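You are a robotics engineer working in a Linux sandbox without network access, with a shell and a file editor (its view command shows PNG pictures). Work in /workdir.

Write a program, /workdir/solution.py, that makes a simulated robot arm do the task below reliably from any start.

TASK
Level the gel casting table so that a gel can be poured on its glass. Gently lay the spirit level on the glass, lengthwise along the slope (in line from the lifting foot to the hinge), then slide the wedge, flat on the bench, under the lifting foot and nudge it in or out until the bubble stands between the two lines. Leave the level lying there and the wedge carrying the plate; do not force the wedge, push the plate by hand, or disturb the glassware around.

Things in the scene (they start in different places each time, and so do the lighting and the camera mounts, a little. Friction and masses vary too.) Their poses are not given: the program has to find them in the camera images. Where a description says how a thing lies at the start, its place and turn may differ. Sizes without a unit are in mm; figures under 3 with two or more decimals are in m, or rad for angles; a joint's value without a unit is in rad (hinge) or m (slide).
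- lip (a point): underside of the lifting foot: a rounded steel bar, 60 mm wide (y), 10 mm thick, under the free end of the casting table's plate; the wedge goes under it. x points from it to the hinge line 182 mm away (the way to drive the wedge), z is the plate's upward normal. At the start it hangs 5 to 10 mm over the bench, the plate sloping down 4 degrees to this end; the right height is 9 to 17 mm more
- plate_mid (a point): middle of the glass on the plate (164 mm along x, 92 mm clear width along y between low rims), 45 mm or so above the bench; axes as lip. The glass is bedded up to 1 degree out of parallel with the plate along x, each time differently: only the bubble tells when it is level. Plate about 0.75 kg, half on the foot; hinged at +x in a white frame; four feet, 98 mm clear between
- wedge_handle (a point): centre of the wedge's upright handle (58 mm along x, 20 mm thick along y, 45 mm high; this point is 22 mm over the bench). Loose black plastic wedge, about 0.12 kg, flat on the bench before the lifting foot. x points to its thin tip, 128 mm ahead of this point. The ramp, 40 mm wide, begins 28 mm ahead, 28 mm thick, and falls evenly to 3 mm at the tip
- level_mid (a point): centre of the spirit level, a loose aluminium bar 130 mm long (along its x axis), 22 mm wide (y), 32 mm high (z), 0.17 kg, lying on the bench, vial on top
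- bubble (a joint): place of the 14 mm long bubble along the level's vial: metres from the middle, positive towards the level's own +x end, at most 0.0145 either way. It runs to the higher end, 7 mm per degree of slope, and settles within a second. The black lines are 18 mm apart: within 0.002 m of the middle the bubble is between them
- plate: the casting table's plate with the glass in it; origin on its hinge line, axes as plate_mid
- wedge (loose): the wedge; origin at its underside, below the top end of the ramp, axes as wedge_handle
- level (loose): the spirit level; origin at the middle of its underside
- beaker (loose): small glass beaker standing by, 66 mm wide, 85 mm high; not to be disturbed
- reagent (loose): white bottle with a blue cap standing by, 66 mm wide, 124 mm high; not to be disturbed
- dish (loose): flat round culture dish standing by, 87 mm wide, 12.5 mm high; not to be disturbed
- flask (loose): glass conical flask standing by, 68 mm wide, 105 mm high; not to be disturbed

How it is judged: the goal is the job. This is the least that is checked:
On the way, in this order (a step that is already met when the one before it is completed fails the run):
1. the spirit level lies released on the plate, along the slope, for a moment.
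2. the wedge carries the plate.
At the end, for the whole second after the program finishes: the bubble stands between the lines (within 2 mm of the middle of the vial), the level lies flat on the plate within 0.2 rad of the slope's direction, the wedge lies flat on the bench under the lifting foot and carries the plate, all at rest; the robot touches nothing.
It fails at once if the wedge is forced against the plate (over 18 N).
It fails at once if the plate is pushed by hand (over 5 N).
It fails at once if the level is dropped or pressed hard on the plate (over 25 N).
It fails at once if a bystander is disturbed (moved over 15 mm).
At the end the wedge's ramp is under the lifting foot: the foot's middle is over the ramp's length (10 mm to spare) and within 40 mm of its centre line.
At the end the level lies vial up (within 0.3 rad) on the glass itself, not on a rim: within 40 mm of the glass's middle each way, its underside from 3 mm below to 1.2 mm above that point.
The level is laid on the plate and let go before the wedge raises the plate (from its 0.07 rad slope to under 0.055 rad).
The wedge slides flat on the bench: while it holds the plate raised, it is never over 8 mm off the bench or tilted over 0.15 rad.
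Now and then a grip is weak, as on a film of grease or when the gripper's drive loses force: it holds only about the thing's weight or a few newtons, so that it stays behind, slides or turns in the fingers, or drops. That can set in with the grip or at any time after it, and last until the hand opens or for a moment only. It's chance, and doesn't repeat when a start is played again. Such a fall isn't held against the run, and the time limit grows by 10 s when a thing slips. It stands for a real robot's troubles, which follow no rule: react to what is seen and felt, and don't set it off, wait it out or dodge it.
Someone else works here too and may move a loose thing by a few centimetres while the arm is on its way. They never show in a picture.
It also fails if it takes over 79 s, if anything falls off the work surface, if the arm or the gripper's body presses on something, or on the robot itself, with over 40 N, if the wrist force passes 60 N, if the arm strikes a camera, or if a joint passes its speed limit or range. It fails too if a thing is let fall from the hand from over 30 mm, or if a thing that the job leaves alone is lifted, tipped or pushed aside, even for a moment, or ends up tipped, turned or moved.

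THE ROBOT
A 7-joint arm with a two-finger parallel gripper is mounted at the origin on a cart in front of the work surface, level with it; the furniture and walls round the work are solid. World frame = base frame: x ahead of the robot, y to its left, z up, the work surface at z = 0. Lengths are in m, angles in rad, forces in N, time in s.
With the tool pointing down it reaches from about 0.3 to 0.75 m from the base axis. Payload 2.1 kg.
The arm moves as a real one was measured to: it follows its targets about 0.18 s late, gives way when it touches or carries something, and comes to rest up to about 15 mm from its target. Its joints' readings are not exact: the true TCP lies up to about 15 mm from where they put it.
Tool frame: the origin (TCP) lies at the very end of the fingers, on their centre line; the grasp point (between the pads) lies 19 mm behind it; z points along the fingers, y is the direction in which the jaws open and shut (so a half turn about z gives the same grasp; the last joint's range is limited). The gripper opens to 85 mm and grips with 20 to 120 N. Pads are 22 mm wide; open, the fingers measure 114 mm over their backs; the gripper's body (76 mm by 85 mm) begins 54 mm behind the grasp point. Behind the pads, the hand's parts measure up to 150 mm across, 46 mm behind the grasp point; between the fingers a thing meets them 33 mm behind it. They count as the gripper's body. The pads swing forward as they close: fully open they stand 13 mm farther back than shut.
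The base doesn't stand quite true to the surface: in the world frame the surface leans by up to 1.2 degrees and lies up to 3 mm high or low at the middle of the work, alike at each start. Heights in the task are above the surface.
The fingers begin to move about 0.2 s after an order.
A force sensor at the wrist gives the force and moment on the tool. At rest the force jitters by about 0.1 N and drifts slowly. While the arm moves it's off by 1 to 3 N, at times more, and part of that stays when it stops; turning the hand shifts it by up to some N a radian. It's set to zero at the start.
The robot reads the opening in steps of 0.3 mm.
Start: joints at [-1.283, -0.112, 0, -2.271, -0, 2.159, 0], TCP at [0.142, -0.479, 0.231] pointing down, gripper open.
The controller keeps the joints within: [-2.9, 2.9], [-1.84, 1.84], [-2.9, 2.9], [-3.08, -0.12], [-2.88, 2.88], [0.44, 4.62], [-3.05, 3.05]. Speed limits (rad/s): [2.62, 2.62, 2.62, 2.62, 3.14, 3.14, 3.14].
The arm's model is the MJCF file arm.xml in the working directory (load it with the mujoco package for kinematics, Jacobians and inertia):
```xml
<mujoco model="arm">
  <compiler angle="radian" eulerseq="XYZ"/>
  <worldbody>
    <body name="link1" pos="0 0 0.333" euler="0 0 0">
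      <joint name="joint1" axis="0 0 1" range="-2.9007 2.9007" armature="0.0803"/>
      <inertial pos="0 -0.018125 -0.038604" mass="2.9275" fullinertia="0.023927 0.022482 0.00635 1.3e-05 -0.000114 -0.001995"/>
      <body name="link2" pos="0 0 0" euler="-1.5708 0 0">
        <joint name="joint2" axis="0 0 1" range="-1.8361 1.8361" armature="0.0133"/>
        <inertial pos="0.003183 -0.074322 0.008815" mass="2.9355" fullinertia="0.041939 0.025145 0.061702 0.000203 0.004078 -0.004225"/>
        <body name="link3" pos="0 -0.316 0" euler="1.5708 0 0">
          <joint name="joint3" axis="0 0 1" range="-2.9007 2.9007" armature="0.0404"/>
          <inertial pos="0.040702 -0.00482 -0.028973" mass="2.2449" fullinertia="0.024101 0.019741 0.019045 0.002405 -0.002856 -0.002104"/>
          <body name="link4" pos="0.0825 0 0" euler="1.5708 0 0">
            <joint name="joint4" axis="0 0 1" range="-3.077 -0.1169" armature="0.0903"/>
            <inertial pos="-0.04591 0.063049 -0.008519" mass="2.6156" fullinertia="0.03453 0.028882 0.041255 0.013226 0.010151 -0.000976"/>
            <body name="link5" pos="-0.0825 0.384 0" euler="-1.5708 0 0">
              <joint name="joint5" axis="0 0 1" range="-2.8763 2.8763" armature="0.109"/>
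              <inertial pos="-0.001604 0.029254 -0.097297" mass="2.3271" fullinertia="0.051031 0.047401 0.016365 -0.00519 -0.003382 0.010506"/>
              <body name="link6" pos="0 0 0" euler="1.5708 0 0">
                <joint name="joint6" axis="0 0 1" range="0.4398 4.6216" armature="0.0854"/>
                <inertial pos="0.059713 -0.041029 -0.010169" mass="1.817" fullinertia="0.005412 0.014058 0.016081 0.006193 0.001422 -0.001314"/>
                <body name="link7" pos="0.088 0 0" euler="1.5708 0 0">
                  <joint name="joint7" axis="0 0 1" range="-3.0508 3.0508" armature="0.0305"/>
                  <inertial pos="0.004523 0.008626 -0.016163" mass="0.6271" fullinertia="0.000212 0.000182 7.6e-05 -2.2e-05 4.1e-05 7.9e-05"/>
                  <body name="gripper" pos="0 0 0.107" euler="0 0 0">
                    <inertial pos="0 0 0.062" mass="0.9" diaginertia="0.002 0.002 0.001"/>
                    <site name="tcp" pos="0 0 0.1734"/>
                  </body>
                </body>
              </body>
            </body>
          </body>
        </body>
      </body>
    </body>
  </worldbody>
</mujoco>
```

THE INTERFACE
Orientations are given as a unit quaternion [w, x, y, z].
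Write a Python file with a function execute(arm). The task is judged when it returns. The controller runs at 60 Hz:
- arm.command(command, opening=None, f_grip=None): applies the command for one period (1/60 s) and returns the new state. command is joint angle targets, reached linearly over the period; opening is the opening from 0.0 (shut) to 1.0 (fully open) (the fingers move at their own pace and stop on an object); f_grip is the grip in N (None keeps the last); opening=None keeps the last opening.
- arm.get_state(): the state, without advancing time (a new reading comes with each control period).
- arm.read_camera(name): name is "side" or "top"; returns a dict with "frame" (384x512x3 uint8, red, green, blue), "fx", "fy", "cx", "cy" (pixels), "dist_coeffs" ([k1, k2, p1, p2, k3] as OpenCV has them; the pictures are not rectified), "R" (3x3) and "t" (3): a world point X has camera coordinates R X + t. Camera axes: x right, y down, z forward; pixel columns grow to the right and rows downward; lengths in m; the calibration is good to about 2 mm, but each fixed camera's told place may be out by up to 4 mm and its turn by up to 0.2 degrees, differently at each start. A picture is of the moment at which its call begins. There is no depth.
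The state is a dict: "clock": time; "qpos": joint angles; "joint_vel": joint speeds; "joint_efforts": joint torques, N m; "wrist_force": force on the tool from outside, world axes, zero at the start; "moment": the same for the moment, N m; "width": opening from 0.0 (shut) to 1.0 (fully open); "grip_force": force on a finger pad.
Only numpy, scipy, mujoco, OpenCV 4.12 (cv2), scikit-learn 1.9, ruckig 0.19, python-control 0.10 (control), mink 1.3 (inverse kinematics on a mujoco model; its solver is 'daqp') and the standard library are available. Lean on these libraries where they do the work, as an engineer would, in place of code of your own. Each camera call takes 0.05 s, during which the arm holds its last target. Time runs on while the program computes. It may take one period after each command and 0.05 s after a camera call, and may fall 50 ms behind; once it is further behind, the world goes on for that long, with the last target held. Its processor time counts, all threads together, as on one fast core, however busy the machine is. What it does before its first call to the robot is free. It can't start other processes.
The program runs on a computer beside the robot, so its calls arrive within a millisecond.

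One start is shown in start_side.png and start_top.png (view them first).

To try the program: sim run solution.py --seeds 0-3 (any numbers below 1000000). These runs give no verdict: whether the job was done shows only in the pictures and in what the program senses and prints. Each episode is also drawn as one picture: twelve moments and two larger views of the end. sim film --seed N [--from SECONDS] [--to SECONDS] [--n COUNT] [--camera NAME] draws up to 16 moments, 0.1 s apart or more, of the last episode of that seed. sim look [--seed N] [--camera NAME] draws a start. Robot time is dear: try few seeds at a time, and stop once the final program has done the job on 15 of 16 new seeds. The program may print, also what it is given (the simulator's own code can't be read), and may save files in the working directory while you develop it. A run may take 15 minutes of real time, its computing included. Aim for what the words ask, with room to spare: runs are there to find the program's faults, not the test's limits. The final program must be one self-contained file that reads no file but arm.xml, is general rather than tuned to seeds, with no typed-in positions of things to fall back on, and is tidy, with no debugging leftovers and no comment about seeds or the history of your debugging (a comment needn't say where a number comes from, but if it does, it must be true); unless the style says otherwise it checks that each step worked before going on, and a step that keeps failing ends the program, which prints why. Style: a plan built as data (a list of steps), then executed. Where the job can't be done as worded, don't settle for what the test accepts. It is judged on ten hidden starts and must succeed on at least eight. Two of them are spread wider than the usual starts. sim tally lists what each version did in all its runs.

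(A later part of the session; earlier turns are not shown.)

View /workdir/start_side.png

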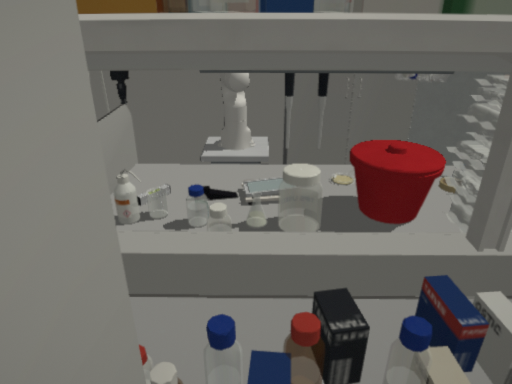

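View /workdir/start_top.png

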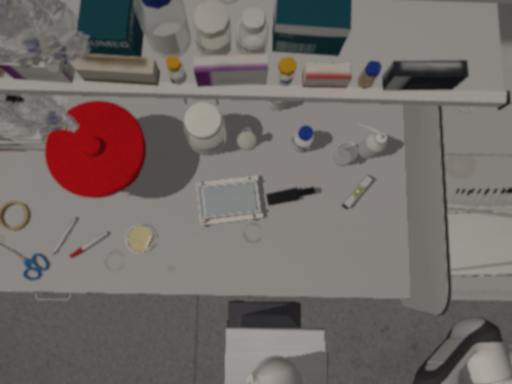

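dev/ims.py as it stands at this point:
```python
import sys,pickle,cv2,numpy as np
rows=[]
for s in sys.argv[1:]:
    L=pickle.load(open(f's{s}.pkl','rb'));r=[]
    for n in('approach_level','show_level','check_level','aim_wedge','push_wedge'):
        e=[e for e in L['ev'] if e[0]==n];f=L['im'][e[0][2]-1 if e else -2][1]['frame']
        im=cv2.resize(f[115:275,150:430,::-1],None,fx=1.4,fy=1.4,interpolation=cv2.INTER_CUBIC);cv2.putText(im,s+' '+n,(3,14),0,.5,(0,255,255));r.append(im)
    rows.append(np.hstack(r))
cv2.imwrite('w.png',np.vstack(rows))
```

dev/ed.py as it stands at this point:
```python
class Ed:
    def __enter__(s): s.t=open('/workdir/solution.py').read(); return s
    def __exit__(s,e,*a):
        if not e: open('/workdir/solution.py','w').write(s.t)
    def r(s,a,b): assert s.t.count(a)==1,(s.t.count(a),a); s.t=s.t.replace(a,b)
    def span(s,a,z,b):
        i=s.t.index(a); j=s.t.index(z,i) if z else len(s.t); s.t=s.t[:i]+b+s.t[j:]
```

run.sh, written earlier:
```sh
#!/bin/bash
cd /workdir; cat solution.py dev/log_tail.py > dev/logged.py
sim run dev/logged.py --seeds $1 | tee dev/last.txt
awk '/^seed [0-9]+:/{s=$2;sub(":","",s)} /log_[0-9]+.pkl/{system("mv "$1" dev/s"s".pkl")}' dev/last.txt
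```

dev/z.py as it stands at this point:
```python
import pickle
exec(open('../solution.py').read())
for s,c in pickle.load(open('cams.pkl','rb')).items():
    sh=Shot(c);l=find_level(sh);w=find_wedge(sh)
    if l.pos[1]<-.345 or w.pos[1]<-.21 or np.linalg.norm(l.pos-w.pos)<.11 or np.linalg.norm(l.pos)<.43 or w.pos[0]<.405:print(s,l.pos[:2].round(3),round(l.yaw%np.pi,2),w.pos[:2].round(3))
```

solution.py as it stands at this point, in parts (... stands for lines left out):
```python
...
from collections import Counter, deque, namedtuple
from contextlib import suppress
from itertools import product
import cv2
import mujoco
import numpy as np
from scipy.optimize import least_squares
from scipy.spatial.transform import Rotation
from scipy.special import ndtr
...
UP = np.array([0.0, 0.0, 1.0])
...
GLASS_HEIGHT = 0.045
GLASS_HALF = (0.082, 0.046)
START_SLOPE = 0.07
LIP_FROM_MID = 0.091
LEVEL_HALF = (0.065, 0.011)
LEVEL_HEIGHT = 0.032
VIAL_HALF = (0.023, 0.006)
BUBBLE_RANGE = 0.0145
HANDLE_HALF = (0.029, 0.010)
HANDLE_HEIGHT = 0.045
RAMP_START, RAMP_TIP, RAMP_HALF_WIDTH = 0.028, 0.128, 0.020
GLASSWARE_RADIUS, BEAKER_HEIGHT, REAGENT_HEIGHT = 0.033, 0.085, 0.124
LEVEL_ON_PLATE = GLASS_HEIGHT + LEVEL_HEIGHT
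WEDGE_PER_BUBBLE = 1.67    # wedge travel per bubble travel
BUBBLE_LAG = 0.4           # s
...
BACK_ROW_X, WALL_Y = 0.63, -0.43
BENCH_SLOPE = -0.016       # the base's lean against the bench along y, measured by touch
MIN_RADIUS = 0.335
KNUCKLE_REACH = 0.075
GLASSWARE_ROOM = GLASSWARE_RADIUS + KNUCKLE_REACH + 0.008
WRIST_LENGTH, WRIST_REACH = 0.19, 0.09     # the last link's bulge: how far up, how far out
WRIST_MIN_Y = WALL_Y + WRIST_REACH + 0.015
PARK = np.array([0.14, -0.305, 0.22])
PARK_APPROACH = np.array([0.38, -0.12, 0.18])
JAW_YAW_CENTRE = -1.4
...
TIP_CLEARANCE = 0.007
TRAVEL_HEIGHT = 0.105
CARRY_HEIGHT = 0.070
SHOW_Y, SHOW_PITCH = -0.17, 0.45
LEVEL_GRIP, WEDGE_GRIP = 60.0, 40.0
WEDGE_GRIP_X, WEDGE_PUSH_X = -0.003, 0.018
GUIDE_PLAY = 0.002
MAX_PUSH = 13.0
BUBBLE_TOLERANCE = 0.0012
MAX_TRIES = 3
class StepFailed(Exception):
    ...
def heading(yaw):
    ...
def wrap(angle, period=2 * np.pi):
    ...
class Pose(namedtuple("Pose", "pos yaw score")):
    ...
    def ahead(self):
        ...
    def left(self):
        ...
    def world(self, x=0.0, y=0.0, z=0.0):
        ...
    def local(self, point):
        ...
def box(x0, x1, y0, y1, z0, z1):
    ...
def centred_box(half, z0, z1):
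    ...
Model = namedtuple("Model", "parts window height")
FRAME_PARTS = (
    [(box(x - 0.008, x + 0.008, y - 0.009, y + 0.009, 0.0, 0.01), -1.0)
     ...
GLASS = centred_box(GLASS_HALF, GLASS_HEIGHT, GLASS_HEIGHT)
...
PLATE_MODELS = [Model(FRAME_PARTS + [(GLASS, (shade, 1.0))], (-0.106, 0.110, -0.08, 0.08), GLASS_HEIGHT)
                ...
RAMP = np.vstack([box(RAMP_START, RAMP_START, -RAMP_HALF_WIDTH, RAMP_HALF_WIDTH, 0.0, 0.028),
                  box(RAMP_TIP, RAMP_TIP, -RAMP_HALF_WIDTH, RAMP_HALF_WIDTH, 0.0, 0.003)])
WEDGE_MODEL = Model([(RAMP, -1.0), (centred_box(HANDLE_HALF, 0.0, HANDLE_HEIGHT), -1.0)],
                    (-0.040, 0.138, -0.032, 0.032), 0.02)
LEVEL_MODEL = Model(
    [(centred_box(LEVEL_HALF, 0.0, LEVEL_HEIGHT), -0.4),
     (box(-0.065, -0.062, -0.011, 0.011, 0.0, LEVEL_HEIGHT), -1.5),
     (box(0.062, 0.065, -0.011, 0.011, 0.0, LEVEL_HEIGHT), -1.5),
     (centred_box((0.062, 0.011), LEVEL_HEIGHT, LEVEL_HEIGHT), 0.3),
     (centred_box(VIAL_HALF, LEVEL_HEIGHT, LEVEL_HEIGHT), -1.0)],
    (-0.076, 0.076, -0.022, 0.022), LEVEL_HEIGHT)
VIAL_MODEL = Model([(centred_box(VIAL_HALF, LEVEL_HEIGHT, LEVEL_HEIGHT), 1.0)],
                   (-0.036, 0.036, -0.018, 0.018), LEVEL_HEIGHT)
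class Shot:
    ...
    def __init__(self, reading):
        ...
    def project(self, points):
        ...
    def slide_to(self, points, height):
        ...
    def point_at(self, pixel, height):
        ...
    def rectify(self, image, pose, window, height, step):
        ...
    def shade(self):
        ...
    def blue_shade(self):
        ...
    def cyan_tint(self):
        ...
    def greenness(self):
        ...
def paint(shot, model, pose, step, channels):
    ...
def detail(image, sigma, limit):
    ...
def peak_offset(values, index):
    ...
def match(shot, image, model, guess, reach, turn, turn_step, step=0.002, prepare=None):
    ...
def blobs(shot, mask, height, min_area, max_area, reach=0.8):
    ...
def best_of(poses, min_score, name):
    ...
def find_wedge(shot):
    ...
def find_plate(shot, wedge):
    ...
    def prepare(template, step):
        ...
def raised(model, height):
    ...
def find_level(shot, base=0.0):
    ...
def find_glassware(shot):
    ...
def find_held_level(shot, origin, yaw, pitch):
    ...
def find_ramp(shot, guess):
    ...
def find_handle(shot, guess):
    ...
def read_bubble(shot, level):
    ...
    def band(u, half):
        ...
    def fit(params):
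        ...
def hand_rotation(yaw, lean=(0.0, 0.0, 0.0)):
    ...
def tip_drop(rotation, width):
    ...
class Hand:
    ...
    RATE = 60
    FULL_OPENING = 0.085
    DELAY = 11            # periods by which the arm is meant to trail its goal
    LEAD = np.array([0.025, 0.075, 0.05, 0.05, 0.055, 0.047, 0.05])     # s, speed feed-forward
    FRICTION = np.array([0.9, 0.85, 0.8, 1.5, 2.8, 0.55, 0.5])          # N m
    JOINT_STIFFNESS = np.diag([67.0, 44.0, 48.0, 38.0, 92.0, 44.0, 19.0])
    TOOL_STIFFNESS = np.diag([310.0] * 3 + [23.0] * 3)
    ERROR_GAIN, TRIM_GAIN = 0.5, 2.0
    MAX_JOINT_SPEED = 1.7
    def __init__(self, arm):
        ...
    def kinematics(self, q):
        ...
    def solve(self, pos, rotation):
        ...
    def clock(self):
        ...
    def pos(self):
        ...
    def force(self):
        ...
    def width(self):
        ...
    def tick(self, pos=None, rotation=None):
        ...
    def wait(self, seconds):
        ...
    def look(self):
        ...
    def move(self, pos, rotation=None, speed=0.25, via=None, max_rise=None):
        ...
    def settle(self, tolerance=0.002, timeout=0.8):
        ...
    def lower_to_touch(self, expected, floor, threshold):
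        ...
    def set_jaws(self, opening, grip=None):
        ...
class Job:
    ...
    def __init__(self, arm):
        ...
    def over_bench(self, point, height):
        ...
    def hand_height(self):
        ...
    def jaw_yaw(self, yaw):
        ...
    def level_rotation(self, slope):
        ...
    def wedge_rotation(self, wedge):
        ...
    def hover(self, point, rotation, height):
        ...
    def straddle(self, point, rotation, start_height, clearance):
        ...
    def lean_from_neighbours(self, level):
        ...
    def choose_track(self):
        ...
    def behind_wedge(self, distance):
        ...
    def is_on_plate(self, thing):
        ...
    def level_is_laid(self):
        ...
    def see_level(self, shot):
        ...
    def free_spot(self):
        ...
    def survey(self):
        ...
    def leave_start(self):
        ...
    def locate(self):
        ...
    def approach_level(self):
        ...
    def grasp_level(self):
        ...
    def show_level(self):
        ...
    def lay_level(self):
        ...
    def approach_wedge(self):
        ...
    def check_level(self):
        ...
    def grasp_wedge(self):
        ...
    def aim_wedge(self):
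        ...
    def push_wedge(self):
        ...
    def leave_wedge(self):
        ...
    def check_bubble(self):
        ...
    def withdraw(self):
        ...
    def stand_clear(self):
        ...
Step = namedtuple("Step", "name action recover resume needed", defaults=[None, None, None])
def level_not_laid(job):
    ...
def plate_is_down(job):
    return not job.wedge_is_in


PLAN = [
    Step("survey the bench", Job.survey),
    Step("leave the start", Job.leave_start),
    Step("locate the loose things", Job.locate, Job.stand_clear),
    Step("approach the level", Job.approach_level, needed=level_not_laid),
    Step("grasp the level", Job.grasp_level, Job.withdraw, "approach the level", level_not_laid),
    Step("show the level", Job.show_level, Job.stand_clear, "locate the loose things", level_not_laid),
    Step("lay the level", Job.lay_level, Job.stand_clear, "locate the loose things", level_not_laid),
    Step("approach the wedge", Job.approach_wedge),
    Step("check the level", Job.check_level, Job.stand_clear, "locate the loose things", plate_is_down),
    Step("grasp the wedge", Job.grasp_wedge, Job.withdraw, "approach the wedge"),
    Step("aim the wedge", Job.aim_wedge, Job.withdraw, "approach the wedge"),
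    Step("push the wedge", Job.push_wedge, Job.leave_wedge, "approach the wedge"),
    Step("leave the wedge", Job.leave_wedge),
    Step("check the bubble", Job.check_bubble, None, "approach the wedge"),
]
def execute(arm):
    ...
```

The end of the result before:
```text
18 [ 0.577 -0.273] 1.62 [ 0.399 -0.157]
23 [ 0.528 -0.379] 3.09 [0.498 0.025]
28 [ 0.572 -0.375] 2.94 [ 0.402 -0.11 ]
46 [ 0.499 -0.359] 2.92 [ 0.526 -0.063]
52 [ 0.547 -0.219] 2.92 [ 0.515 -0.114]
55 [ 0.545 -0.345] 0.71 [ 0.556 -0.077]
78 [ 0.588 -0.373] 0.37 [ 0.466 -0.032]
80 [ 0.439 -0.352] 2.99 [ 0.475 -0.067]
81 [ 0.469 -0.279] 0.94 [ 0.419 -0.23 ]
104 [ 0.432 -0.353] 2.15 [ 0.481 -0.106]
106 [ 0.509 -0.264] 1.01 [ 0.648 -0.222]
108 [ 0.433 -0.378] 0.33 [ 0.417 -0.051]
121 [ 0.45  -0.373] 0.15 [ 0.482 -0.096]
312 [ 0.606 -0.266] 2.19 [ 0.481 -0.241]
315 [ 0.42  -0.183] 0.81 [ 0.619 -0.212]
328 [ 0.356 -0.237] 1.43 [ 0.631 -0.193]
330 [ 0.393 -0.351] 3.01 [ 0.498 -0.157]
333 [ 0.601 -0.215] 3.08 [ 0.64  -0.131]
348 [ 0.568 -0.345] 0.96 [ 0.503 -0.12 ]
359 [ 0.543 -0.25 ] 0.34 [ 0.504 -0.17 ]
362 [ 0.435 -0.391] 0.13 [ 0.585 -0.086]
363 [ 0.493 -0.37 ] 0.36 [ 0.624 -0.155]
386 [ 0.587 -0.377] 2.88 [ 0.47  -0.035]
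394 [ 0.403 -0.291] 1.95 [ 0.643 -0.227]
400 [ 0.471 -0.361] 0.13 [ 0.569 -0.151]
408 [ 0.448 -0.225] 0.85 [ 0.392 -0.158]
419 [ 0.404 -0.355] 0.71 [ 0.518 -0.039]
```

```bash
cd /workdir/dev; ./run.sh 202,394,104,312,328,362,359,408 | grep -v -e locate -e leave_start -e check_bubble -e drawn -e log_; sim tally | tail -2; python3 ims.py 394 104 312 328 362 359 408
```

View /workdir/dev/w.png

```text
seed 202: ran (35.75 s, 0.2 s of it while the program computed)
  peaks (forces smoothed over 0.04 s; joint_speed as a share of its limit): {'wrist_N': 8.05, 'joint_speed': 0.51}
  printed:
      0.0 survey w85.1 g0 dF[0 0 0] level [ 0.5138 -0.2559] 1.37 s0.87 plate [0.6279 0.0939] 1.67 s0.72 track 0.010 -0.15
      3.4 approach_level w71.9 g0 dF[3. 3. 4.] level [ 0.5138 -0.2559] 1.37 s0.87
      8.4 grasp_level w20.1 g64 dF[ 4.  4. 11.] bench 0.0076 gh 0.0143 tilt 0.00
     10.5 show_level w20.1 g64 dF[2. 2. 3.] off [0.0029 0.001 ]
     14.9 lay_level w37.9 g0 dF[2. 3. 3.] 
     16.4 approach_wedge w52.1 g0 dF[4. 5. 3.] 
     16.4 check_level w52.1 g0 dF[0. 0. 0.] [-0.0036  0.0051] 0.001 s0.85
     21.6 grasp_wedge w19.6 g42 dF[4. 3. 8.] bench 0.0060 gh 0.0143 tilt 0.33
     22.6 aim_wedge w21.7 g0 dF[1. 1. 1.] [-0.1192  0.0088] -0.189 s0.92
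     32.0 push_wedge w21.7 g3 dF[1. 6. 1.] 
     34.2 leave_wedge w45.1 g0 dF[2. 8. 4.] 
    The table is level: the bubble reads -0.3 mm from the middle.
seed 394: ran (38.79 s, 0.14 s of it while the program computed)
  peaks (forces smoothed over 0.04 s; joint_speed as a share of its limit): {'wrist_N': 7.12, 'joint_speed': 0.48}; upsets: ['level was moved 27 mm at 2.5 s']
  printed:
      0.0 survey w85.1 g0 dF[0 0 0] level [ 0.4019 -0.2961] 1.95 s0.84 plate [0.6227 0.0257] 1.67 s0.55 track 0.015 -0.20
      3.1 approach_level w71.9 g0 dF[2. 3. 4.] level [ 0.4255 -0.3088] 1.95 s0.84
      8.3 grasp_level w20.1 g63 dF[ 3.  3. 12.] bench 0.0072 gh 0.0144 tilt 0.00
     10.6 show_level w20.1 g63 dF[4. 2. 4.] off [-0.0012  0.0006]
     15.5 lay_level w37.9 g0 dF[3. 5. 7.] 
     16.9 approach_wedge w52.1 g0 dF[4. 5. 4.] 
     16.9 check_level w52.1 g0 dF[0. 0. 0.] [-0.0028  0.0037] -0.021 s0.78
     22.5 grasp_wedge w19.6 g43 dF[3. 2. 7.] bench 0.0062 gh 0.0144 tilt 0.31
     24.5 aim_wedge w21.7 g0 dF[1. 1. 1.] [-0.1212  0.0172] -0.249 s0.94
     35.1 push_wedge w21.7 g3 dF[1. 6. 1.] 
     37.3 leave_wedge w45.1 g0 dF[2. 7. 3.] 
    The table is level: the bubble reads -0.2 mm from the middle.
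seed 104: ran (38.31 s, 0.23 s of it while the program computed)
  peaks (forces smoothed over 0.04 s; joint_speed as a share of its limit): {'wrist_N': 8.03, 'joint_speed': 0.54}
  printed:
      0.0 survey w85.1 g0 dF[0 0 0] level [ 0.4495 -0.3352] 2.15 s0.91 plate [0.5438 0.1619] 1.38 s0.80 track 0.000 0.00
      3.2 approach_level w71.9 g0 dF[3. 2. 3.] level [ 0.4495 -0.3352] 2.15 s0.91
      8.9 grasp_level w20.4 g61 dF[ 7.  4. 15.] bench 0.0059 gh 0.0142 tilt 0.05
     11.5 show_level w20.4 g61 dF[2. 3. 3.] off [-0.0088 -0.0027]
     16.2 lay_level w37.9 g0 dF[2. 3. 5.] 
     17.8 approach_wedge w52.1 g0 dF[3. 5. 3.] 
     17.8 check_level w52.1 g0 dF[0. 0. 0.] [-0.0049  0.0044] 0.025 s0.86
     23.1 grasp_wedge w19.6 g41 dF[ 4.  3. 10.] bench 0.0053 gh 0.0142 tilt 0.41
     24.1 aim_wedge w21.7 g0 dF[1. 1. 2.] [-0.1175  0.003 ] -0.060 s0.94
     34.6 push_wedge w21.7 g3 dF[3. 6. 4.] 
     36.8 leave_wedge w45.1 g0 dF[3. 6. 3.] 
    The table is level: the bubble reads -0.1 mm from the middle.
seed 312: ran (38.03 s, 0.23 s of it while the program computed)
  peaks (forces smoothed over 0.04 s; joint_speed as a share of its limit): {'wrist_N': 6.48, 'joint_speed': 0.53}; upsets: ['level was moved 31 mm at 3.2 s']
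  printed:
      0.0 survey w85.1 g0 dF[0 0 0] level [ 0.6077 -0.2678] 2.18 s0.88 plate [0.5156 0.0203] 1.36 s0.71 track -0.000 0.00
      3.7 approach_level w71.9 g0 dF[3. 5. 5.] level [ 0.5791 -0.265 ] 2.07 s0.55
      8.5 grasp_level w21.1 g57 dF[3. 2. 9.] bench 0.0082 gh 0.0140 tilt 0.11
     11.1 show_level w21.1 g57 dF[3. 2. 5.] off [-0.0073 -0.0004]
     15.5 lay_level w37.9 g0 dF[4. 5. 4.] 
     17.0 approach_wedge w52.1 g0 dF[6. 3. 4.] 
     17.0 check_level w52.1 g0 dF[0. 0. 0.] [-0.004   0.0016] 0.111 s0.85
     22.4 grasp_wedge w19.6 g41 dF[4. 2. 9.] bench 0.0056 gh 0.0140 tilt 0.30
     23.7 aim_wedge w21.7 g0 dF[1. 1. 2.] [-0.1158 -0.0011] -0.046 s0.93
     34.3 push_wedge w21.7 g3 dF[2. 5. 1.] 
     36.5 leave_wedge w45.1 g0 dF[2. 7. 3.] 
    The table is level: the bubble reads -0.5 mm from the middle.
seed 328: ran (37.41 s, 0.14 s of it while the program computed)
  peaks (forces smoothed over 0.04 s; joint_speed as a share of its limit): {'wrist_N': 11.52, 'joint_speed': 0.48}; upsets: ['level was moved 34 mm at 2.5 s']
  printed:
      0.0 survey w85.1 g0 dF[0 0 0] level [ 0.3721 -0.2245] 1.43 s0.78 plate [0.625  0.0687] 1.62 s0.68 track 0.010 -0.10
      3.1 approach_level w71.9 g0 dF[2. 5. 2.] level [ 0.3425 -0.2361] 1.45 s0.16
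      8.2 grasp_level w20.4 g62 dF[ 6.  3. 12.] bench 0.0064 gh 0.0143 tilt 0.00
     10.6 show_level w20.4 g62 dF[4. 3. 4.] off [-0.0021  0.006 ]
     14.9 lay_level w37.9 g0 dF[2. 3. 3.] 
     16.4 approach_wedge w52.1 g0 dF[4. 3. 4.] 
     16.4 check_level w52.1 g0 dF[0. 0. 0.] [-0.0046  0.0079] -0.007 s0.83
     21.6 grasp_wedge w19.3 g47 dF[4. 4. 6.] bench 0.0061 gh 0.0143 tilt 0.33
     22.7 aim_wedge w21.4 g0 dF[1. 1. 2.] [-0.1181  0.0191] -0.059 s0.94
     33.8 push_wedge w21.4 g3 dF[1. 6. 1.] 
     36.0 leave_wedge w45.1 g0 dF[2. 8. 4.] 
    The table is level: the bubble reads -0.5 mm from the middle.
seed 362: ran (38.62 s, 0.13 s of it while the program computed)
  peaks (forces smoothed over 0.04 s; joint_speed as a share of its limit): {'wrist_N': 10.17, 'joint_speed': 0.46}; upsets: ['level was moved 17 mm at 2.8 s']
  printed:
      0.0 survey w85.1 g0 dF[0 0 0] level [ 0.4514 -0.375 ] 0.14 s0.79 plate [0.5843 0.1845] 1.63 s0.65 track 0.000 0.00
      3.2 approach_level w71.9 g0 dF[4. 3. 4.] level [ 0.4485 -0.3584] 0.13 s0.61
      8.1 grasp_level w21.9 g57 dF[ 5.  6. 11.] bench 0.0061 gh 0.0147 tilt 0.27
     11.7 show_level w21.9 g56 dF[2. 4. 5.] off [0.0048 0.0148]
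     16.2 lay_level w37.9 g0 dF[2. 3. 5.] 
     17.7 approach_wedge w52.1 g0 dF[3. 5. 4.] 
     17.7 check_level w52.1 g0 dF[0. 0. 0.] [0.0014 0.0078] 0.027 s0.74
     23.2 grasp_wedge w19.6 g40 dF[ 3.  2. 11.] bench 0.0058 gh 0.0147 tilt 0.41
     24.5 aim_wedge w21.7 g0 dF[1. 1. 1.] [-0.1186 -0.0019] -0.005 s0.94
     35.0 push_wedge w21.7 g2 dF[1. 5. 1.] 
     37.2 leave_wedge w45.1 g0 dF[2. 7. 4.] 
    The table is level: the bubble reads +0.4 mm from the middle.
seed 359: ran (37.81 s, 0.23 s of it while the program computed)
  peaks (forces smoothed over 0.04 s; joint_speed as a share of its limit): {'wrist_N': 6.85, 'joint_speed': 0.56}; upsets: ['level was moved 20 mm at 3.1 s']
  printed:
      0.0 survey w85.1 g0 dF[0 0 0] level [ 0.5468 -0.2461] 0.34 s0.78 plate [0.5209 0.0935] 1.59 s0.54 track -0.000 0.00
      3.8 approach_level w71.9 g0 dF[4. 3. 3.] level [ 0.5661 -0.2537] 0.31 s0.72
      8.2 grasp_level w20.1 g63 dF[ 5.  4. 13.] bench 0.0089 gh 0.0141 tilt 0.00
     11.3 show_level w20.1 g63 dF[3. 3. 6.] off [-0.0001  0.0106]
     15.7 lay_level w37.9 g0 dF[2. 3. 4.] 
     17.2 approach_wedge w52.1 g0 dF[4. 3. 3.] 
     17.2 check_level w52.1 g0 dF[0. 0. 0.] [-0.0009  0.0062] 0.062 s0.60
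     22.9 grasp_wedge w19.6 g40 dF[ 3.  3. 11.] bench 0.0056 gh 0.0141 tilt 0.34
     24.4 aim_wedge w21.7 g0 dF[2. 1. 1.] [-0.1173 -0.0009] 0.028 s0.93
     34.1 push_wedge w21.7 g2 dF[1. 5. 1.] 
     36.3 leave_wedge w45.1 g0 dF[1. 5. 3.] 
    The table is level: the bubble reads +0.0 mm from the middle.
seed 408: ran (37.92 s, 0.17 s of it while the program computed)
  peaks (forces smoothed over 0.04 s; joint_speed as a share of its limit): {'wrist_N': 10.25, 'joint_speed': 0.54}; upsets: ['level was moved 26 mm at 2.8 s']
  printed:
      0.0 survey w85.1 g0 dF[0 0 0] level [ 0.4512 -0.2256] 0.85 s0.82 plate [0.4543 0.0623] 1.33 s0.59 track 0.000 0.00
      3.5 approach_level w71.9 g0 dF[4. 4. 3.] level [ 0.4774 -0.2303] 0.84 s0.82
      8.5 grasp_level w20.1 g63 dF[ 5.  3. 13.] bench 0.0078 gh 0.0146 tilt 0.00
     10.7 show_level w20.1 g63 dF[2. 2. 3.] off [-0.0013  0.004 ]
     15.0 lay_level w37.9 g0 dF[2. 5. 5.] 
     16.4 approach_wedge w52.1 g0 dF[4. 3. 4.] 
     16.4 check_level w52.1 g0 dF[0. 0. 0.] [-0.0042  0.007 ] 0.006 s0.85
     21.4 grasp_wedge w19.6 g40 dF[ 5.  3. 10.] bench 0.0050 gh 0.0146 tilt 0.37
     22.4 aim_wedge w21.7 g0 dF[1. 1. 2.] [-0.1193  0.0001] -0.016 s0.97
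     34.3 push_wedge w21.7 g2 dF[2. 6. 2.] 
     36.5 leave_wedge w45.1 g0 dF[4. 7. 4.] 
    The table is level: the bubble reads +0.2 mm from the middle.
8 run
version 7, dev/logged.py: 8 runs, on seeds 104,202,312,328,359,362,394,408; peak wrist force 12 N, highest fall 0 mm, largest shift of a thing to be left alone 0 mm
The program as it stands hasn't run.
```

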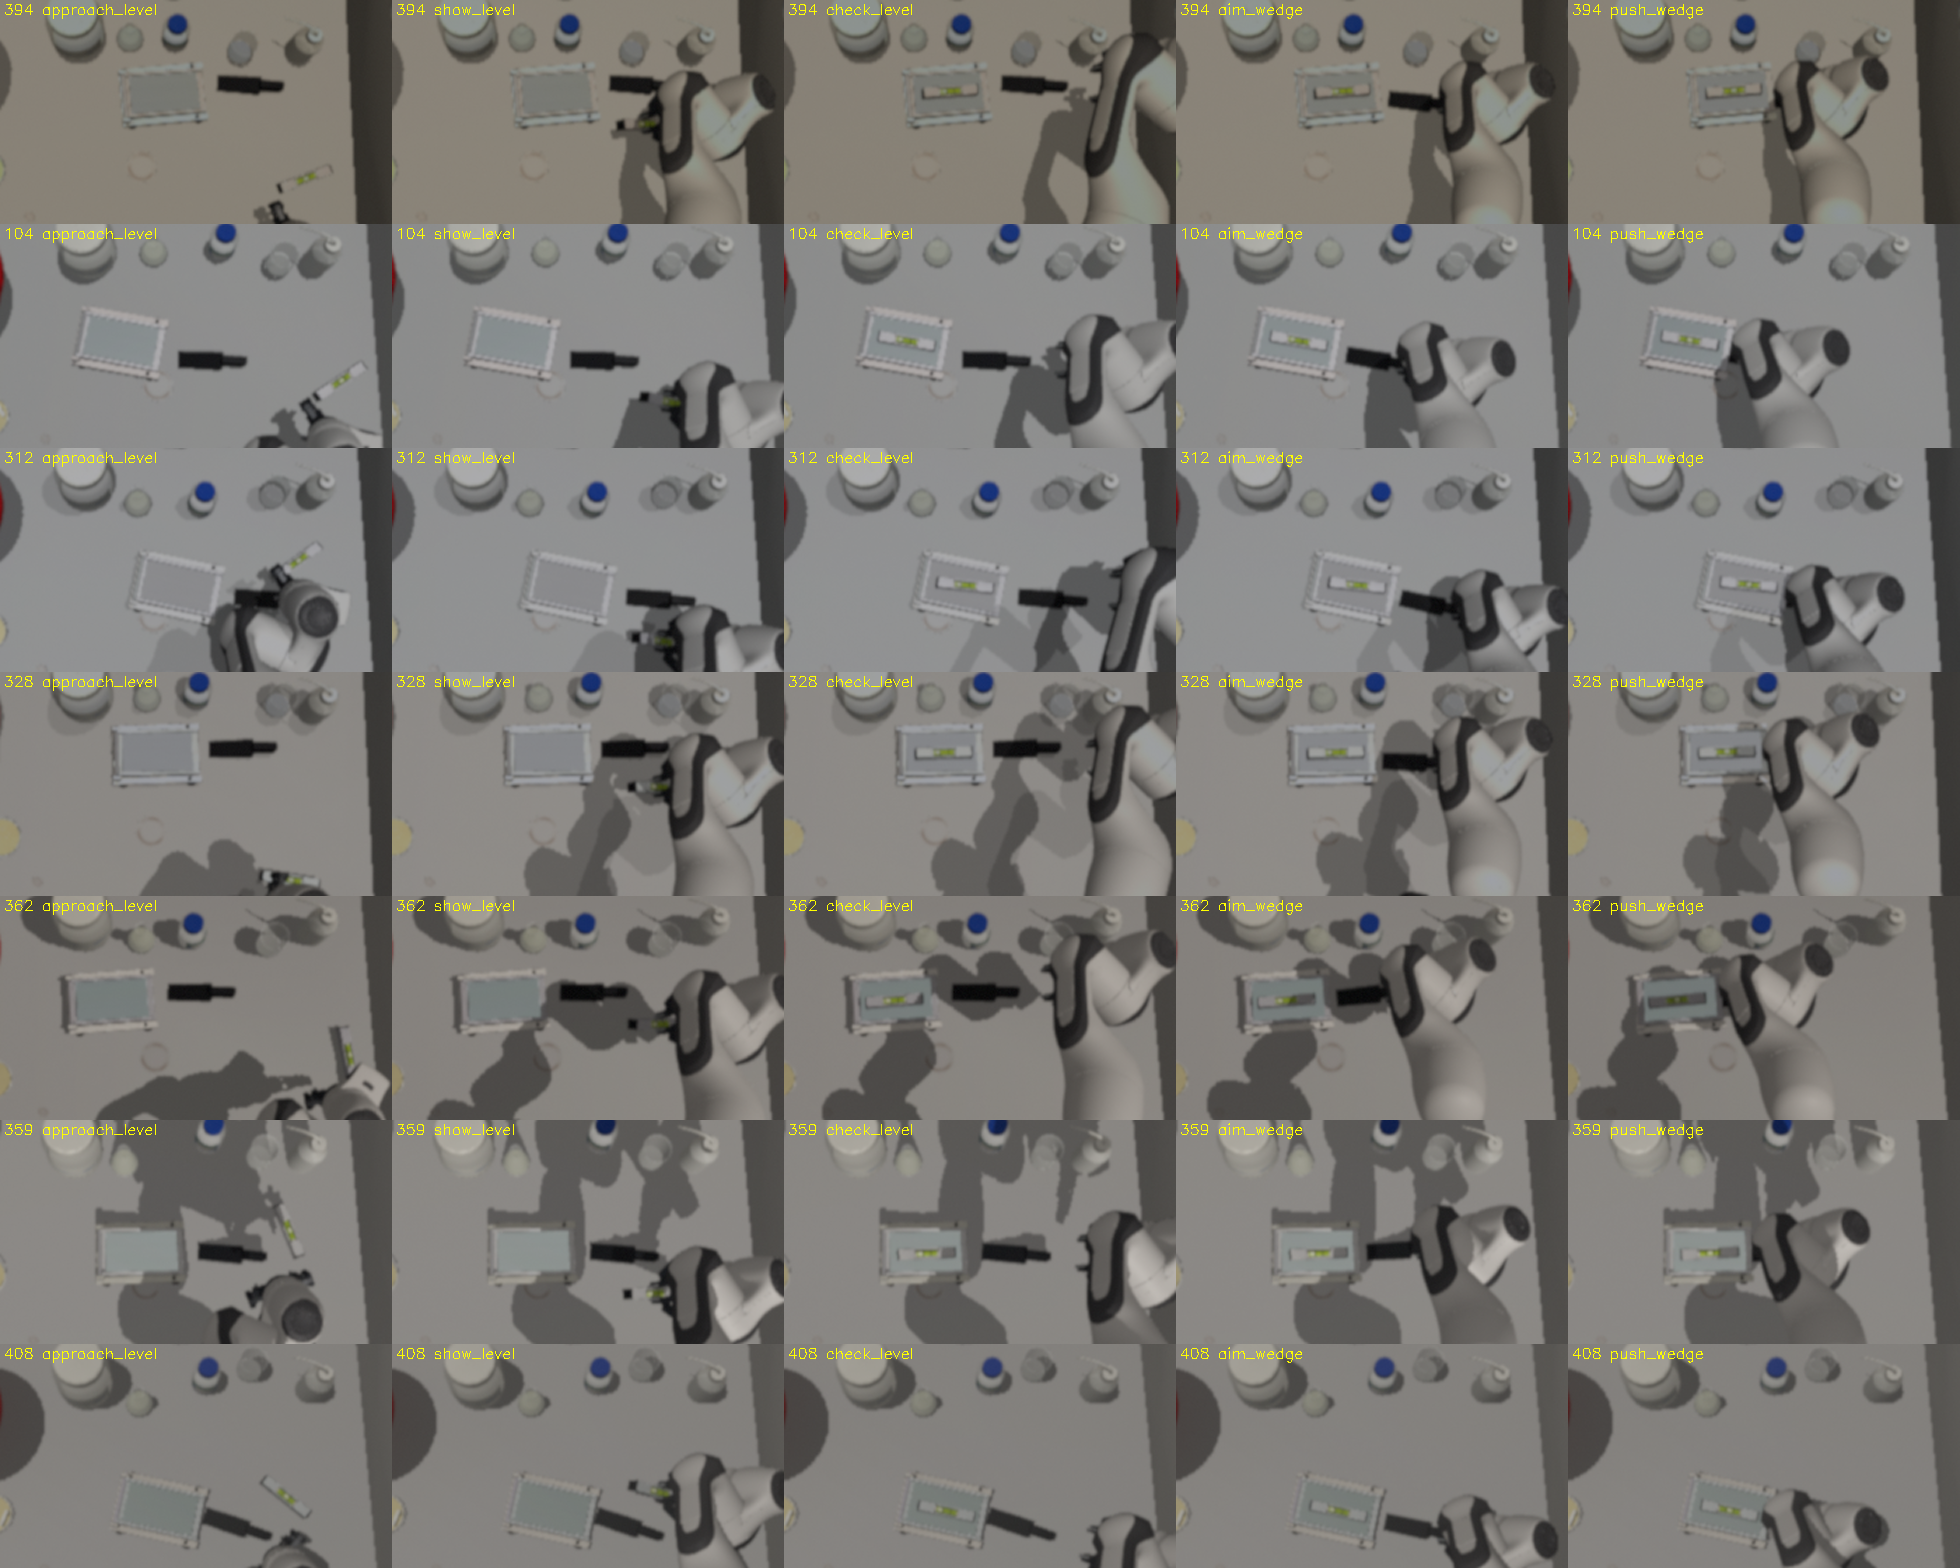

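```bash
cd /workdir/dev; cat > z.py <<'E'
import pickle,glob
exec(open('../solution.py').read())
class A:
    def get_state(s): return dict(qpos=np.zeros(7),wrist_force=np.zeros(3),clock=0)
H=Hand(A());m0=match
match=lambda a,b,c,d,e,f,g,*k:m0(a,b,c,d,e,.18,g,*k)
for f in sorted(glob.glob('s*.pkl')):
    L=pickle.load(open(f,'rb'));E={e[0]:e for e in L['ev']};pl=Pose(*E['survey'][5]);st,c=L['im'][E['show_level'][2]-1];p,R,_=H.kinematics(st['qpos']);o=p+R.apply([0,0,.012])-[0,0,.01]
    r=find_held_level(Shot(c),o,pl.yaw,.45);yw=lambda R:wrap(np.arctan2(*R.apply([1,0,0])[1::-1])-pl.yaw,np.pi)
    s2=[x[2] for x in L['st'] if x[2]['clock']<E['lay_level'][1]-1][-1]
    print(f,np.round([r.score,r.yaw-pl.yaw,yw(R),yw(H.kinematics(s2['qpos'])[1]),E['check_level'][3][1]-pl.yaw],3))
E
python3 z.py
python3 - <<'E'
from ed import Ed
with Ed() as e:
    e.r('Job.grasp_level, Job.withdraw, "approach the level"','Job.grasp_level, Job.stand_clear, "locate the loose things"')
E
cat > drop_tail.py <<'E'
_c0=_Arm.command; _D={}
def _cmd(s,q,o=None,f=None):
    ev=[e for e in _LOG['ev'] if e[0]=='show_level']
    if ev and 't' not in _D:
        j=_J[0]; fr={69952:0.0,91757:.3,93410:.55,116269:.8}[int(_LOG['im'][0][1]['t'][0]*1e6)]
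        if (j.hand.goal[1]-SHOW_Y)/(j.plate.pos[1]-SHOW_Y)>=fr-.001: _D['t']=j.hand.clock
    if 't' in _D and _J[0].hand.clock<_D['t']+.3: o=.33
    return _c0(s,q,o,f)
_Arm.command=_cmd
E
sed 's#dev/log_tail.py#dev/log_tail.py dev/drop_tail.py#' run.sh > rund.sh; bash rund.sh 200,203,204,205 | grep -v -e leave_start -e check_bubble -e drawn -e log_
cat > dr.py <<'E'
import sys,pickle,cv2,numpy as np
r=[]
for s in sys.argv[1:]:
    L=pickle.load(open(f's{s}.pkl','rb'));e=[e for e in L['ev'] if e[0]=='locate'][:2][-1]
    r.append(np.vstack([cv2.resize(cv2.convertScaleAbs(L['im'][i][1]['frame'][160:270,170:350,::-1],alpha=1.3),None,fx=2.7,fy=2.7,interpolation=cv2.INTER_CUBIC) for i in(e[2]-1,-2)]))
cv2.imwrite('w.png',np.hstack(r))
E
python3 dr.py 200 203 204 205
```

View /workdir/dev/w.png

```text
s0.pkl [ 0.887  0.18  -0.013 -0.002  0.008]
s1.pkl [ 0.761  0.18   0.004 -0.003  0.007]
s104.pkl [ 0.737 -0.165 -0.002 -0.006  0.025]
s108.pkl [ 0.829  0.18   0.005 -0.006  0.02 ]
s12.pkl [ 0.863 -0.127 -0.004 -0.004 -0.013]
s2.pkl [ 0.828  0.18   0.045 -0.007 -0.001]
s200.pkl [ 0.86   0.18  -0.004 -0.004 -0.003]
s201.pkl [ 0.827  0.148 -0.001 -0.002  0.006]
s202.pkl [ 0.855  0.033 -0.006 -0.003  0.001]
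s203.pkl [ 0.859  0.18   0.    -0.002 -0.063]
s204.pkl [ 0.881  0.118  0.001 -0.002  0.025]
s205.pkl [ 0.878  0.18   0.001 -0.003  0.016]
s23.pkl [ 0.79   0.055 -0.001 -0.002  0.007]
s312.pkl [ 0.739  0.147 -0.001 -0.003  0.111]
s323.pkl [ 0.799  0.18   0.    -0.005 -0.008]
s328.pkl [ 0.787 -0.153 -0.001 -0.005 -0.007]
s333.pkl [ 0.845  0.18  -0.006 -0.003 -0.04 ]
s359.pkl [ 0.892  0.061 -0.001 -0.004  0.062]
s362.pkl [ 0.897 -0.067 -0.001 -0.006  0.027]
s394.pkl [ 0.771  0.18  -0.001 -0.003 -0.021]
s401.pkl [ 0.851  0.152  0.008 -0.005 -0.017]
s408.pkl [ 0.888  0.076 -0.006 -0.003  0.006]
s86.pkl [ 0.736  0.18   0.001 -0.002  0.015]
seed 200: ran (51.17 s, 0.15 s of it while the program computed)
  peaks (forces smoothed over 0.04 s; joint_speed as a share of its limit): {'wrist_N': 10.86, 'joint_speed': 0.55}
  printed:
      0.0 survey w85.1 g0 dF[0 0 0] level [ 0.5787 -0.3211] 0.55 s0.77 plate [0.5534 0.1922] 1.41 s0.58 track 0.000 0.00
      2.1 locate w85.1 g0 dF[0. 0. 0.] 
      3.8 approach_level w71.9 g0 dF[4. 4. 3.] level [ 0.5767 -0.3224] 0.56 s0.62
      8.8 grasp_level w20.1 g64 dF[ 6.  3. 13.] bench 0.0088 gh 0.0142 tilt 0.00
     11.5 show_level w20.1 g64 dF[3. 4. 2.] off [-0.0006  0.0047]
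     12.1 lay_level w9.8 g0 dF[1. 2. 2.] 
    Could not lay the level: the level slipped out of the fingers.
     14.8 locate w50.0 g0 dF[0. 0. 0.] 
     16.3 approach_level w71.9 g0 dF[3. 3. 3.] level [ 0.4396 -0.1459] 1.52 s0.84
     21.4 grasp_level w20.1 g63 dF[ 7.  2. 12.] bench 0.0071 gh 0.0144 tilt 0.00
     23.3 show_level w20.1 g63 dF[2. 4. 4.] off [-0.0023  0.0004]
     28.6 lay_level w37.9 g0 dF[2. 4. 5.] 
     30.1 approach_wedge w52.1 g0 dF[5. 4. 4.] 
     30.1 check_level w52.1 g0 dF[0. 0. 0.] [-0.0039  0.0062] 0.009 s0.81
     35.5 grasp_wedge w19.6 g39 dF[5. 4. 9.] bench 0.0055 gh 0.0144 tilt 0.42
     36.5 aim_wedge w21.7 g0 dF[2. 1. 2.] [-0.1184  0.0042] 0.007 s0.93
     47.5 push_wedge w21.7 g3 dF[3. 6. 4.] 
     49.7 leave_wedge w45.1 g0 dF[3. 8. 4.] 
    The table is level: the bubble reads -0.3 mm from the middle.
seed 203: ran (74.58 s, 0.2 s of it while the program computed)
  peaks (forces smoothed over 0.04 s; joint_speed as a share of its limit): {'wrist_N': 8.57, 'joint_speed': 0.57}; upsets: ['level was moved 23 mm at 3.0 s']
  printed:
      0.0 survey w85.1 g0 dF[0 0 0] level [ 0.5038 -0.1531] 2.27 s0.67 plate [0.5577 0.1976] 1.44 s0.67 track -0.000 0.00
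      1.9 locate w85.1 g0 dF[0. 0. 0.] 
      3.5 approach_level w71.9 g0 dF[2. 4. 4.] level [ 0.4919 -0.1337] 2.37 s0.78
      8.4 grasp_level w21.4 g55 dF[5. 2. 9.] bench 0.0078 gh 0.0137 tilt 0.13
     11.0 show_level w21.4 g55 dF[2. 3. 4.] off [0.002  0.0033]
     12.4 lay_level w9.8 g0 dF[2. 2. 4.] 
    Could not lay the level: the level slipped out of the fingers.
     15.8 locate w50.0 g0 dF[0. 0. 0.] 
     17.7 approach_level w71.9 g0 dF[4. 3. 3.] level [0.494  0.0168] 1.51 s0.43
     23.0 grasp_level w0.0 g0 dF[ 4.  3. 10.] bench 0.0239 gh 0.0149 tilt 0.00
    Could not grasp the level: the jaws closed to 0 mm, not on the level's sides.
     26.2 locate w50.0 g0 dF[0. 0. 0.] 
     28.1 approach_level w71.9 g0 dF[4. 3. 3.] level [0.4934 0.0174] 1.49 s0.48
     34.1 grasp_level w0.0 g0 dF[3. 1. 7.] bench 0.0234 gh 0.0127 tilt 0.00
    Could not grasp the level: the jaws closed to 0 mm, not on the level's sides.
     37.3 locate w50.0 g0 dF[0. 0. 0.] 
     39.2 approach_level w71.9 g0 dF[4. 3. 4.] level [0.4902 0.018 ] 1.49 s0.52
     45.1 grasp_level w19.6 g60 dF[4. 2. 9.] bench 0.0166 gh 0.0128 tilt 0.00
     47.5 show_level w19.6 g60 dF[3. 5. 4.] off [-0.0012  0.0079]
     52.6 lay_level w37.9 g0 dF[2. 3. 5.] 
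     54.1 approach_wedge w52.1 g0 dF[3. 4. 3.] 
     54.1 check_level w52.1 g0 dF[0. 0. 0.] [-0.0093  0.0068] 0.023 s0.81
     60.2 grasp_wedge w19.6 g40 dF[ 4.  2. 10.] bench 0.0056 gh 0.0128 tilt 0.41
     61.4 aim_wedge w21.7 g0 dF[1. 2. 2.] [-0.1182  0.0021] -0.003 s0.96
     70.9 push_wedge w21.7 g2 dF[2. 6. 3.] 
     73.1 leave_wedge w45.1 g0 dF[2. 6. 3.] 
    The table is level: the bubble reads -0.1 mm from the middle.
seed 204: ran (27.83 s, 0.15 s of it while the program computed)
  peaks (forces smoothed over 0.04 s; joint_speed as a share of its limit): {'wrist_N': 5.46, 'joint_speed': 0.53}
  printed:
      0.0 survey w85.1 g0 dF[0 0 0] level [ 0.5507 -0.1873] 1.97 s0.72 plate [0.5182 0.2637] 1.40 s0.69 track 0.000 0.00
      1.9 locate w85.1 g0 dF[0. 0. 0.] 
      3.5 approach_level w71.9 g0 dF[2. 5. 5.] level [ 0.5506 -0.1867] 1.92 s0.62
      8.6 grasp_level w20.1 g64 dF[ 4.  1. 11.] bench 0.0079 gh 0.0140 tilt 0.00
     11.0 show_level w20.1 g63 dF[5. 4. 8.] off [ 0.0018 -0.0004]
     12.8 lay_level w9.8 g0 dF[2. 3. 4.] 
    Could not lay the level: the level slipped out of the fingers.
     16.5 locate w50.0 g0 dF[0. 0. 0.] 
    Could not locate the loose things: the spirit level is not to be seen.
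     19.8 locate w50.0 g0 dF[0. 0. 0.] 
    Could not locate the loose things: the spirit level is not to be seen.
     23.1 locate w50.0 g0 dF[0. 0. 0.] 
    Could not locate the loose things: the spirit level is not to be seen.
    Giving up: failed 3 times to locate the loose things.
seed 205: ran (63.19 s, 0.14 s of it while the program computed)
  peaks (forces smoothed over 0.04 s; joint_speed as a share of its limit): {'wrist_N': 9.45, 'joint_speed': 0.56}; upsets: ['level was moved 21 mm at 3.1 s']
  printed:
      0.0 survey w85.1 g0 dF[0 0 0] level [ 0.5617 -0.1397] 1.92 s0.73 plate [0.5638 0.2598] 1.42 s0.58 track 0.000 0.00
      1.8 locate w85.1 g0 dF[0. 0. 0.] 
      3.6 approach_level w71.9 g0 dF[4. 3. 3.] level [ 0.5587 -0.1613] 1.87 s0.70
      8.7 grasp_level w20.1 g63 dF[ 4.  2. 17.] bench 0.0079 gh 0.0143 tilt 0.00
     10.9 show_level w20.1 g63 dF[3. 3. 5.] off [-0.0008 -0.0013]
     13.1 lay_level w9.8 g0 dF[2. 3. 4.] 
    Could not lay the level: the level slipped out of the fingers.
     16.9 locate w50.0 g0 dF[0. 0. 0.] 
     19.4 approach_level w50.0 g0 dF[3. 3. 4.] level [0.5237 0.2184] 1.08 s0.51
     24.0 grasp_level w0.8 g38 dF[ 3.  3. 15.] bench 0.0079 gh 0.0210 tilt 0.07
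    Could not grasp the level: the jaws closed to 1 mm, not on the level's sides.
     27.7 locate w50.0 g0 dF[0. 0. 0.] 
     30.2 approach_level w50.0 g0 dF[3. 3. 3.] level [0.544  0.2048] 1.12 s0.39
     34.7 grasp_level w19.3 g59 dF[4. 2. 8.] bench 0.0079 gh 0.0173 tilt 0.07
     37.5 show_level w19.3 g59 dF[3. 4. 6.] off [0.0018 0.0131]
     42.5 lay_level w37.9 g0 dF[ 3.  2. 10.] 
     43.9 approach_wedge w52.1 g0 dF[4. 4. 4.] 
     43.9 check_level w52.1 g0 dF[0. 0. 0.] [-0.0078  0.0087] -0.005 s0.80
     48.9 grasp_wedge w19.6 g40 dF[ 4.  3. 10.] bench 0.0056 gh 0.0173 tilt 0.48
     49.9 aim_wedge w21.7 g0 dF[1. 2. 1.] [-0.1208  0.0024] 0.022 s0.94
     59.5 push_wedge w21.7 g3 dF[3. 7. 5.] 
     61.7 leave_wedge w45.1 g0 dF[3. 9. 6.] 
    The table is level: the bubble reads -0.4 mm from the middle.
4 run
```

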